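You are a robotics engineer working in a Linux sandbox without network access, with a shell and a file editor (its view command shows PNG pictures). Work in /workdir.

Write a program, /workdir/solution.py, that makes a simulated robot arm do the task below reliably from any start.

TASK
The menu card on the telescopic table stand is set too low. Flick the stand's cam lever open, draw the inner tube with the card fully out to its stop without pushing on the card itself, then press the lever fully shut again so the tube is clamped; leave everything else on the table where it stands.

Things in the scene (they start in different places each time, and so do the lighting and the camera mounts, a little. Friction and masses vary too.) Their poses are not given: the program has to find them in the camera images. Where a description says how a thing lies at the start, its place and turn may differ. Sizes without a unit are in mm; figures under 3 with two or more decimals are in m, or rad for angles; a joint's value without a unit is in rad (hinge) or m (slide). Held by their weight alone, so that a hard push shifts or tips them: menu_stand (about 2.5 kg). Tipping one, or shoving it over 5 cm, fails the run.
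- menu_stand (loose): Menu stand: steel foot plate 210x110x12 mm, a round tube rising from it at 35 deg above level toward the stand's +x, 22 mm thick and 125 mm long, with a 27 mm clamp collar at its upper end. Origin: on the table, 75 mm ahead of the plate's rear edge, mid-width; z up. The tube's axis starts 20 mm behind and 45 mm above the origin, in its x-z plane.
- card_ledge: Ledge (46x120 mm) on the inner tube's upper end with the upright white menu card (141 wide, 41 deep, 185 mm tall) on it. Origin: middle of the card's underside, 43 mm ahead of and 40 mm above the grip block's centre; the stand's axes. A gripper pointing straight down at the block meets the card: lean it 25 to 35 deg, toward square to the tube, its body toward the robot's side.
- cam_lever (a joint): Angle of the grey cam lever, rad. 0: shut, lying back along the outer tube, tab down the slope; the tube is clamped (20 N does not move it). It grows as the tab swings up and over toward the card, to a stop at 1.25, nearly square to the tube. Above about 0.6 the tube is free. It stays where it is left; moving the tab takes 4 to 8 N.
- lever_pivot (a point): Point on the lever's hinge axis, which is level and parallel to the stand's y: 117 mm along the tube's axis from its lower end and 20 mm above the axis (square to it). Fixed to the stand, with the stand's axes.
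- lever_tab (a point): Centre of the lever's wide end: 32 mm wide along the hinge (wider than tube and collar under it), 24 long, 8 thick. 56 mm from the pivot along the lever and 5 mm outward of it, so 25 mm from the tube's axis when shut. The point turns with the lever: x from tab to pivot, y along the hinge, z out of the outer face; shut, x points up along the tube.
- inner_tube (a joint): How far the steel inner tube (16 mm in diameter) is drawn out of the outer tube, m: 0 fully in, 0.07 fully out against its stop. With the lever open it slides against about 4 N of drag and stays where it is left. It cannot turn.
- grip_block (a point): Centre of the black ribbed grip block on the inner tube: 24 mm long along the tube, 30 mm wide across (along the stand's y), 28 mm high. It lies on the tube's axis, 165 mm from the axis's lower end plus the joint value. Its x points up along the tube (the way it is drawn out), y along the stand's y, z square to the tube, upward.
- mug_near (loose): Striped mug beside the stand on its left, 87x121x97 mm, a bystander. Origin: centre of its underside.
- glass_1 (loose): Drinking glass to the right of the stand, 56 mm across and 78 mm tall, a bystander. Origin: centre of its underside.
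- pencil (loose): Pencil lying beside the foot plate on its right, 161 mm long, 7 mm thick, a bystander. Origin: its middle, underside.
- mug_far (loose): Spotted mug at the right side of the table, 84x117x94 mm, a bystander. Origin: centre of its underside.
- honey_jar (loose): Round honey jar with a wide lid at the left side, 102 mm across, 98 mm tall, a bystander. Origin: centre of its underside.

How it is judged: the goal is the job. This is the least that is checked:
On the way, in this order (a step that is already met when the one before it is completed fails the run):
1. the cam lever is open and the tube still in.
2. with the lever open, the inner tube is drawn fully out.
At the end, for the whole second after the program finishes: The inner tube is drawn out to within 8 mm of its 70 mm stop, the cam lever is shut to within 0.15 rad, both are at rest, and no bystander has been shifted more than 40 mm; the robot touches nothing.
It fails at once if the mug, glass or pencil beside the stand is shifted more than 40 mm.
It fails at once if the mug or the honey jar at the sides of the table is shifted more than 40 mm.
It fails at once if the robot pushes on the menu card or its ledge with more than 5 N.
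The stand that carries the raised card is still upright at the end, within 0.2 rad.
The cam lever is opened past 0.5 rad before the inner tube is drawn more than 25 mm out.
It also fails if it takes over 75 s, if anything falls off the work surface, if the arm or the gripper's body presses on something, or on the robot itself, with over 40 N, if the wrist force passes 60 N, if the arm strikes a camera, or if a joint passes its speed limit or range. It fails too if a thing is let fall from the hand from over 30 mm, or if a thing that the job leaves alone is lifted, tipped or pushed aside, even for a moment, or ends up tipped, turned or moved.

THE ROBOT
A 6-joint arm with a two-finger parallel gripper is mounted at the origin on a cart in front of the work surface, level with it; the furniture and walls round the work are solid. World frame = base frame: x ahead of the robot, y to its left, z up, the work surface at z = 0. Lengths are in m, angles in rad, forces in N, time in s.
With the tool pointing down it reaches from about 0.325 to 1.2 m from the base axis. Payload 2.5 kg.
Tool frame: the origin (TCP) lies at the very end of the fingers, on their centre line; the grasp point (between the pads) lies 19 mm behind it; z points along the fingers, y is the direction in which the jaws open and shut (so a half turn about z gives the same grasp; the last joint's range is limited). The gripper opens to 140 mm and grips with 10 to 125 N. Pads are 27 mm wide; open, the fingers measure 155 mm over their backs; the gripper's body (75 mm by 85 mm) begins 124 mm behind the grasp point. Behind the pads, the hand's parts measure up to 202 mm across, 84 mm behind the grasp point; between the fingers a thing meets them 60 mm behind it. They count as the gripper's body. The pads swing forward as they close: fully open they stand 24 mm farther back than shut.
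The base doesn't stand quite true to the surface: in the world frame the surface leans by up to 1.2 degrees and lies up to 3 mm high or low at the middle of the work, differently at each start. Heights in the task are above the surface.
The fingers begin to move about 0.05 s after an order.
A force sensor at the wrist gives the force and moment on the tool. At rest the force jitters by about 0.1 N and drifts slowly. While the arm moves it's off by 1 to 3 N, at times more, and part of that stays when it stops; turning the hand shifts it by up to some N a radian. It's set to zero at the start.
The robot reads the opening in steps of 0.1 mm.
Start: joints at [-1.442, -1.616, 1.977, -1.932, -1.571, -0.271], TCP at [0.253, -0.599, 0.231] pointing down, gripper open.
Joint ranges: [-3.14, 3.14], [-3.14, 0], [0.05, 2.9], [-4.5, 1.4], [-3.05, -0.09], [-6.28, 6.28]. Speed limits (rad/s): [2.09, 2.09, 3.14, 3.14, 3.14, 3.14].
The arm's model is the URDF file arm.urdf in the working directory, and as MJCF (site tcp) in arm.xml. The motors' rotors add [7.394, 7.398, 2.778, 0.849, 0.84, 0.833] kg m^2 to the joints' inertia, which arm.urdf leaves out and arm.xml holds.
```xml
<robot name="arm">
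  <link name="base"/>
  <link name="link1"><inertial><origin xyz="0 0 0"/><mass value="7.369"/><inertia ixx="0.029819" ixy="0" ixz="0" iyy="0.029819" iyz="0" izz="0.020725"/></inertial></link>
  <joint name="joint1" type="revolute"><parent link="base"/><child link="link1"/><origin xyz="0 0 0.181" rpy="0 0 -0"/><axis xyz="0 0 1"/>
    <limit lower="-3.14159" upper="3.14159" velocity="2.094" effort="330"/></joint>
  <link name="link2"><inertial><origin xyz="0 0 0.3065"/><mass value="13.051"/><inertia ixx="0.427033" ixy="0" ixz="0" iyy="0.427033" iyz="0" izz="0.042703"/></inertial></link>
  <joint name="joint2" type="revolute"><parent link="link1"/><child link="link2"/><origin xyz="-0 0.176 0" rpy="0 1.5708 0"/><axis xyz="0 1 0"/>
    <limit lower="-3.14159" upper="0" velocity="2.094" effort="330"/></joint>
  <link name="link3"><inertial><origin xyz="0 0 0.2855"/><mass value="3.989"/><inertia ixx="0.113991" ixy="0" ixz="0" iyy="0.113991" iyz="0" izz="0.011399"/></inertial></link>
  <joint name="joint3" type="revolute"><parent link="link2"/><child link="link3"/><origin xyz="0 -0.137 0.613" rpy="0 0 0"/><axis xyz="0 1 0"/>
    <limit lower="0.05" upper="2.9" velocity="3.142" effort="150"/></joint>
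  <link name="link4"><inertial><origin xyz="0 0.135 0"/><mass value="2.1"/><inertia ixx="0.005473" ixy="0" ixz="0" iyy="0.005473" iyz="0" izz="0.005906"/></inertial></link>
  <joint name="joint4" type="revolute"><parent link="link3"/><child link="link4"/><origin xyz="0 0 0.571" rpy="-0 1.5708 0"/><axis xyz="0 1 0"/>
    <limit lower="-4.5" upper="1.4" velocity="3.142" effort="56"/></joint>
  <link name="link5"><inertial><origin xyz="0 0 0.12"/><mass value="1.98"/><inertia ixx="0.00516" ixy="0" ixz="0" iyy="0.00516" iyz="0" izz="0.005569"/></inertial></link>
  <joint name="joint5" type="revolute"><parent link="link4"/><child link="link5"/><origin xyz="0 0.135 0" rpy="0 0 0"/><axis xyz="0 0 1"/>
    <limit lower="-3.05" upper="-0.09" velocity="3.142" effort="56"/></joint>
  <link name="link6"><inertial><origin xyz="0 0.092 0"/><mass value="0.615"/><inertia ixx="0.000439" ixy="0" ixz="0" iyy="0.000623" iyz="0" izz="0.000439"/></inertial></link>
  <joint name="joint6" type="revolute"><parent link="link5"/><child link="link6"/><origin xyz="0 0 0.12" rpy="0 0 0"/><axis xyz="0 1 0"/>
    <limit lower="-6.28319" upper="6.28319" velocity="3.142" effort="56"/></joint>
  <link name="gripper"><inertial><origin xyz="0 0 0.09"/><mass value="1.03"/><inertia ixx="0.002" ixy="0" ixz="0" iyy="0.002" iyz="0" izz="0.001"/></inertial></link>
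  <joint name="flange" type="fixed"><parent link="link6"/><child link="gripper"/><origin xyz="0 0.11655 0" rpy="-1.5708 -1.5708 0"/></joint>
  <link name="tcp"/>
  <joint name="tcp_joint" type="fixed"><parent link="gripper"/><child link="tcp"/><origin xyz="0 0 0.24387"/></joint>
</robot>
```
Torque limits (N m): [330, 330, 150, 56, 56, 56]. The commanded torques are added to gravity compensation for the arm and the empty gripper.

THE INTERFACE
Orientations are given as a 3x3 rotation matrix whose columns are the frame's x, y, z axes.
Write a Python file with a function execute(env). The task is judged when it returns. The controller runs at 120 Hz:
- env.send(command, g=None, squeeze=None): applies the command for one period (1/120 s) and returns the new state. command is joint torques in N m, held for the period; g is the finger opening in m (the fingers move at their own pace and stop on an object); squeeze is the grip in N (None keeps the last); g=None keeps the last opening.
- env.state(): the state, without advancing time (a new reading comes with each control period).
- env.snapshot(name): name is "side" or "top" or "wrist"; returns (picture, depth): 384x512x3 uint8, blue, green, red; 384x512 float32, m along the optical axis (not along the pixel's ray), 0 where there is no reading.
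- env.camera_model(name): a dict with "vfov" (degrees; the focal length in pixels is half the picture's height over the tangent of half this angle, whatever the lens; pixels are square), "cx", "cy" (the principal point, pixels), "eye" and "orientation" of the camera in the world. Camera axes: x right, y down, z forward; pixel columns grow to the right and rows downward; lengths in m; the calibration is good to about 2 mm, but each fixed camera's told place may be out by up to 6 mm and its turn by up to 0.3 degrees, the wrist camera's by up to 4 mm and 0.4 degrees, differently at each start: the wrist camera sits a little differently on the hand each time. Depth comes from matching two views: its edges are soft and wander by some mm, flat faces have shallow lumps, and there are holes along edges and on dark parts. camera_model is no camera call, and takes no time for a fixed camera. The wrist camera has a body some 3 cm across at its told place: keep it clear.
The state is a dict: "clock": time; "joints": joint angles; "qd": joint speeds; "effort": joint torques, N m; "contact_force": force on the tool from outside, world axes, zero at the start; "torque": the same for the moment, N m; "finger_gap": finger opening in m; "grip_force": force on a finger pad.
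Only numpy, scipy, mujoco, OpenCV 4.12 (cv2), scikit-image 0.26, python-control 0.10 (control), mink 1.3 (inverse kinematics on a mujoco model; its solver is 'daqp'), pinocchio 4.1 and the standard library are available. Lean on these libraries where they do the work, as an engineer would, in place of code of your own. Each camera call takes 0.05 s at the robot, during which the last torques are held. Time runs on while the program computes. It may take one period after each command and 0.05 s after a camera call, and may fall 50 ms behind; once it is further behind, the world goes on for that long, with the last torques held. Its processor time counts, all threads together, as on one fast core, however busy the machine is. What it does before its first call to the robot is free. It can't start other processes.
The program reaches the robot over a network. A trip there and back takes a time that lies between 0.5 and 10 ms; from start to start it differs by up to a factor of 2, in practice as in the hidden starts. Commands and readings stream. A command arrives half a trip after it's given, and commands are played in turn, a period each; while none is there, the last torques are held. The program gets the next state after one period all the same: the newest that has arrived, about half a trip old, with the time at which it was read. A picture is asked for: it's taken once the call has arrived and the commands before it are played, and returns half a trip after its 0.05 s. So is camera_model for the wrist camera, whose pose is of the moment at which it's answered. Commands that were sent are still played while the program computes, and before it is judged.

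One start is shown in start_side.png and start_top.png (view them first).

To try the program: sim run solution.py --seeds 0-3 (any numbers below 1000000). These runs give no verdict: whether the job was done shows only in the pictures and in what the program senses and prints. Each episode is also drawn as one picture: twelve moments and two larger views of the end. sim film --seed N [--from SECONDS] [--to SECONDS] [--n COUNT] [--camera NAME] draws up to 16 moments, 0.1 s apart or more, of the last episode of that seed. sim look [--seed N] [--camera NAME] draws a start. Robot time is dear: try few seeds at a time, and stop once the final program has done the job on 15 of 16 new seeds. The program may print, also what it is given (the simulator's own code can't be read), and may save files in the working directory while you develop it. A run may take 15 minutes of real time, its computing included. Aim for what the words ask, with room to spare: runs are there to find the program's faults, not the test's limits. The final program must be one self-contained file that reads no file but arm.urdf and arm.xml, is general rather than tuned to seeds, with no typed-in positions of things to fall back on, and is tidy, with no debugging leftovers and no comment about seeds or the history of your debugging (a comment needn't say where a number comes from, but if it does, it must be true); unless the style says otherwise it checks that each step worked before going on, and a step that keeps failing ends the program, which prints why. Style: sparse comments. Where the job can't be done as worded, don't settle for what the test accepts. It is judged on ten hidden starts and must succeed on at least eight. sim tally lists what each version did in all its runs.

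View /workdir/start_side.png

View /workdir/start_top.png

```bash
cd /workdir; ls -la; cat arm.xml; sim --help; sim run --help; sim film --help; sim look --help; nproc
```

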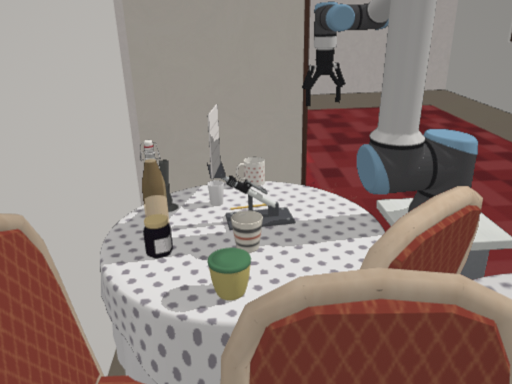

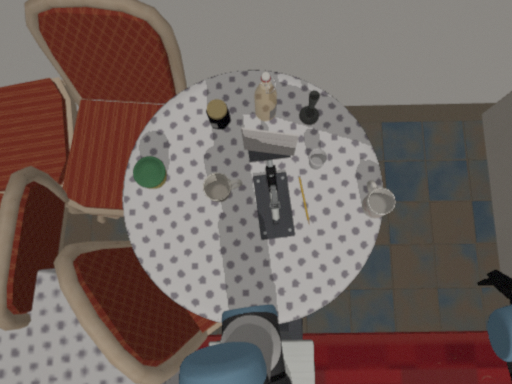

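```text
total 496
drwxr-xr-x  3 agent agent   4096 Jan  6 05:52 .
drwxr-xr-x 23 root  root    4096 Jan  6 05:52 ..
-rw-r--r--  1 agent agent   2862 Jan  1  1970 arm.urdf
-rw-r--r--  1 agent agent   1916 Jan  1  1970 arm.xml
drwxr-xr-x  2 agent agent   4096 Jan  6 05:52 pics
-rw-r--r--  1 agent agent 214716 Jan  1  1970 start_side.png
-rw-r--r--  1 agent agent 269626 Jan  1  1970 start_top.png
<mujoco model="arm">
  <compiler angle="radian" eulerseq="XYZ"/>
  <worldbody>
    <body name="link1" pos="0 0 0.181" euler="0 0 -0">
      <joint name="joint1" axis="0 0 1" range="-3.14159 3.14159" armature="7.39"/>
      <inertial pos="0 0 0" mass="7.369" fullinertia="0.029819 0.029819 0.020725 0 0 0"/>
      <body name="link2" pos="-0 0.176 0" euler="0 1.5708 0">
        <joint name="joint2" axis="0 1 0" range="-3.14159 0" armature="7.4"/>
        <inertial pos="0 0 0.3065" mass="13.051" fullinertia="0.427033 0.427033 0.042703 0 0 0"/>
        <body name="link3" pos="0 -0.137 0.613" euler="0 0 0">
          <joint name="joint3" axis="0 1 0" range="0.05 2.9" armature="2.78"/>
          <inertial pos="0 0 0.2855" mass="3.989" fullinertia="0.113991 0.113991 0.011399 0 0 0"/>
          <body name="link4" pos="0 0 0.571" euler="-0 1.5708 0">
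            <joint name="joint4" axis="0 1 0" range="-4.5 1.4" armature="0.849"/>
            <inertial pos="0 0.135 0" mass="2.1" fullinertia="0.005473 0.005473 0.005906 0 0 0"/>
            <body name="link5" pos="0 0.135 0" euler="0 0 0">
              <joint name="joint5" axis="0 0 1" range="-3.05 -0.09" armature="0.84"/>
              <inertial pos="0 0 0.12" mass="1.98" fullinertia="0.00516 0.00516 0.005569 0 0 0"/>
              <body name="link6" pos="0 0 0.12" euler="0 0 0">
                <joint name="joint6" axis="0 1 0" range="-6.28319 6.28319" armature="0.833"/>
                <inertial pos="0 0.092 0" mass="0.615" fullinertia="0.000439 0.000623 0.000439 0 0 0"/>
                <body name="gripper" pos="0 0.11655 0" euler="-1.5708 -1.5708 0">
                  <inertial pos="0 0 0.090" mass="1.03" diaginertia="0.002 0.002 0.001"/>
                  <site name="tcp" pos="0 0 0.24387"/>
                </body>
              </body>
            </body>
          </body>
        </body>
      </body>
    </body>
  </worldbody>
</mujoco>usage: sim [-h] {run,look,film,tally} ...

positional arguments:
  {run,look,film,tally}

options:
  -h, --help            show this help message and exit
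usage: sim run [-h] [--seeds SEEDS] [--film] program

positional arguments:
  program

options:
  -h, --help     show this help message and exit
  --seeds SEEDS
  --film
usage: sim film [-h] [--seed SEED] [--from START] [--to STOP] [--n N]
                [--camera CAMERA]

options:
  -h, --help       show this help message and exit
  --seed SEED
  --from START
  --to STOP
  --n N
  --camera CAMERA
usage: sim look [-h] [--seed SEED] [--camera CAMERA]

options:
  -h, --help       show this help message and exit
  --seed SEED
  --camera CAMERA
4
```

```bash
cd /workdir; mkdir -p d; cat > probe.py <<'E'
import numpy as np, pickle, time
def execute(env):
    out={}
    for n in ("top","side","wrist"):
        out[n]=(env.snapshot(n),env.camera_model(n)); print(n,out[n][1])
    print(env.state())
    pickle.dump(out,open("d/p_%d.pkl"%(abs(out['top'][1]['eye'][0])*1e7),"wb"))
E
sim run probe.py --seeds 0-3; ls -lt d pics
```

```text
seed 0: ran (1.47 s)
  peaks (forces smoothed over 0.04 s; joint_speed as a share of its limit): {'wrist_N': 0.42, 'joint_speed': 0.0}
  printed:
    top {'vfov': 45.87039981650453, 'cx': 257.1934327098799, 'cy': 188.13690318281618, 'eye': array([ 3.49580344e-01, -1.13823927e-03,  1.42206306e+00]), 'orientation': array([[ 2.57019919e-03, -9.80940259e-01,  1.94292569e-01],
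           [-9.99959272e-01, -8.40184642e-04,  8.98605429e-03],
           [-8.65154079e-03, -1.94307751e-01, -9.80902466e-01]])}
    side {'vfov': 47.3908726303657, 'cx': 251.26945449385417, 'cy': 190.88066646260944, 'eye': array([0.63751313, 1.22280491, 0.61673081]), 'orientation': array([[-0.99890696,  0.02707631, -0.03810194],
           [ 0.04533684,  0.36280894, -0.93076004],
           [-0.01137782, -0.9314701 , -0.36363993]])}
    wrist {'vfov': 50.311831256097186, 'cx': 268.68339621508306, 'cy': 189.35981970565805, 'eye': array([ 0.26777742, -0.68114899,  0.45363712]), 'orientation': array([[-9.21348553e-01, -3.77242516e-01, -9.38345806e-02],
           [-3.88736877e-01,  8.93670377e-01,  2.24135891e-01],
           [-6.96402623e-04,  2.42984241e-01, -9.70029986e-01]])}
    {'clock': 0.1667, 'joints': array([-1.44199738, -1.61593557,  1.97830524, -1.93161416, -1.57079447,
           -0.27100269]), 'qd': array([-3.36958483e-05, -5.45440766e-05,  5.38201310e-04,  4.86701098e-04,
            3.33034974e-04,  2.87981061e-04]), 'effort': array([-3.87202763e-01, -3.93531067e+01, -4.48792835e+01, -4.28955353e+00,
            9.07089361e-03, -1.06442116e-02]), 'contact_force': array([0.05345448, 0.04390162, 0.05870184]), 'torque': array([ 0.00833403, -0.00206745,  0.00111406]), 'grip_force': 0.0, 'finger_gap': 0.139954}
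seed 1: ran (1.47 s)
  peaks (forces smoothed over 0.04 s; joint_speed as a share of its limit): {'wrist_N': 0.42, 'joint_speed': 0.0}
  printed:
    top {'vfov': 45.87039981650453, 'cx': 257.1934327098799, 'cy': 188.13690318281618, 'eye': array([0.37232325, 0.00555177, 1.418437  ]), 'orientation': array([[-0.01897032, -0.9878594 ,  0.15418798],
           [-0.9998079 ,  0.01798284, -0.00779669],
           [ 0.0049293 , -0.15430627, -0.98801077]])}
    side {'vfov': 47.3908726303657, 'cx': 251.26945449385417, 'cy': 190.88066646260944, 'eye': array([0.66519626, 1.23526901, 0.62099985]), 'orientation': array([[-0.99813431,  0.01391463, -0.0594499 ],
           [ 0.06038068,  0.36943421, -0.92729312],
           [ 0.00905989, -0.9291527 , -0.36958514]])}
    wrist {'vfov': 50.311831256097186, 'cx': 268.68339621508306, 'cy': 189.35981970565805, 'eye': array([ 0.26777293, -0.68115419,  0.45363506]), 'orientation': array([[-9.21352368e-01, -3.77233194e-01, -9.38345965e-02],
           [-3.88727835e-01,  8.93673202e-01,  2.24140307e-01],
           [-6.95699511e-04,  2.42988322e-01, -9.70028964e-01]])}
    {'clock': 0.175, 'joints': array([-1.44200447, -1.61592971,  1.97830431, -1.93161243, -1.57079766,
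           -0.27100015]), 'qd': array([-2.29225525e-04, -2.89014004e-04, -6.33560559e-05, -4.32329324e-04,
            1.07613739e-04, -4.31085044e-04]), 'effort': array([ 6.67086178e-01, -4.01501499e+01, -4.47010828e+01, -4.27086935e+00,
            5.48209159e-02,  1.83330292e-02]), 'contact_force': array([ 0.01524793, -0.00870606, -0.0627433 ]), 'torque': array([ 0.0067934 , -0.00318483,  0.00351366]), 'grip_force': 0.0, 'finger_gap': 0.139954}
seed 2: ran (1.47 s)
  peaks (forces smoothed over 0.04 s; joint_speed as a share of its limit): {'wrist_N': 0.42, 'joint_speed': 0.0}
  printed:
    top {'vfov': 45.87039981650453, 'cx': 257.1934327098799, 'cy': 188.13690318281618, 'eye': array([ 0.33005865, -0.0235446 ,  1.44192059]), 'orientation': array([[-0.02890374, -0.980716  ,  0.19328918],
           [-0.99933394,  0.0326606 ,  0.01627758],
           [-0.02227662, -0.19268995, -0.9810068 ]])}
    side {'vfov': 47.3908726303657, 'cx': 251.26945449385417, 'cy': 190.88066646260944, 'eye': array([0.6577603 , 1.22083508, 0.6353461 ]), 'orientation': array([[-0.99840759,  0.0425204 , -0.03707149],
           [ 0.05046152,  0.37940795, -0.92385239],
           [-0.02521736, -0.92425193, -0.38094942]])}
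    wrist {'vfov': 50.311831256097186, 'cx': 268.68339621508306, 'cy': 189.35981970565805, 'eye': array([ 0.267787  , -0.68114329,  0.4536361 ]), 'orientation': array([[-9.21348016e-01, -3.77243949e-01, -9.38340861e-02],
           [-3.88738146e-01,  8.93669700e-01,  2.24136390e-01],
           [-6.97417392e-04,  2.42984507e-01, -9.70029919e-01]])}
    {'clock': 0.175, 'joints': array([-1.44199277, -1.61594108,  1.97830567, -1.9316101 , -1.57079668,
           -0.27099991]), 'qd': array([ 1.38676812e-04,  5.64779961e-06,  4.00947257e-04, -1.35891793e-04,
            1.31029304e-04, -2.27643476e-05]), 'effort': array([-6.37095227e-01, -3.92204598e+01, -4.48915024e+01, -4.28275359e+00,
            2.63938434e-03,  1.40554198e-02]), 'contact_force': array([-0.00380323, -0.09751553,  0.03331671]), 'torque': array([ 0.00179007, -0.00365574,  0.00146282]), 'grip_force': 0.0, 'finger_gap': 0.139954}
seed 3: ran (1.48 s)
  peaks (forces smoothed over 0.04 s; joint_speed as a share of its limit): {'wrist_N': 0.45, 'joint_speed': 0.0}
  printed:
    top {'vfov': 45.87039981650453, 'cx': 257.1934327098799, 'cy': 188.13690318281618, 'eye': array([ 0.32189934, -0.01221214,  1.43096833]), 'orientation': array([[-0.01215591, -0.98032603,  0.19701041],
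           [-0.99986599,  0.01407744,  0.0083559 ],
           [-0.01096491, -0.19688244, -0.98036579]])}
    side {'vfov': 47.3908726303657, 'cx': 251.26945449385417, 'cy': 190.88066646260944, 'eye': array([0.62465637, 1.22352153, 0.6208098 ]), 'orientation': array([[-0.99972464,  0.00386545, -0.02314542],
           [ 0.02288547,  0.37864   , -0.92526105],
           [ 0.00518723, -0.92553596, -0.37862419]])}
    wrist {'vfov': 50.311831256097186, 'cx': 268.68339621508306, 'cy': 189.35981970565805, 'eye': array([ 0.26778429, -0.68114962,  0.45363624]), 'orientation': array([[-9.21346870e-01, -3.77247026e-01, -9.38329694e-02],
           [-3.88740858e-01,  8.93667929e-01,  2.24138749e-01],
           [-7.00160995e-04,  2.42986244e-01, -9.70029482e-01]])}
    {'clock': 0.1833, 'joints': array([-1.44198991, -1.61592881,  1.97830243, -1.9316112 , -1.57079291,
           -0.27100037]), 'qd': array([-9.90106068e-05, -3.59477232e-05, -4.01324710e-04, -7.33191208e-04,
           -2.51297655e-04,  2.01171183e-05]), 'effort': array([-9.17747926e-01, -4.00147317e+01, -4.47126747e+01, -4.27800460e+00,
           -5.22741959e-02, -2.71711769e-03]), 'contact_force': array([ 0.03519932, -0.09825878,  0.05247714]), 'torque': array([ 0.00808474, -0.00266122,  0.00159506]), 'grip_force': 0.0, 'finger_gap': 0.139954}
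4 run
d:
total 16144
-rw-r--r-- 1 agent agent 4129899 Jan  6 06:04 p_3723232.pkl
-rw-r--r-- 1 agent agent 4129899 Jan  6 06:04 p_3495803.pkl
-rw-r--r-- 1 agent agent 4129899 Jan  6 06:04 p_3218993.pkl
-rw-r--r-- 1 agent agent 4129899 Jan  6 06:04 p_3300586.pkl

pics:
total 0
```

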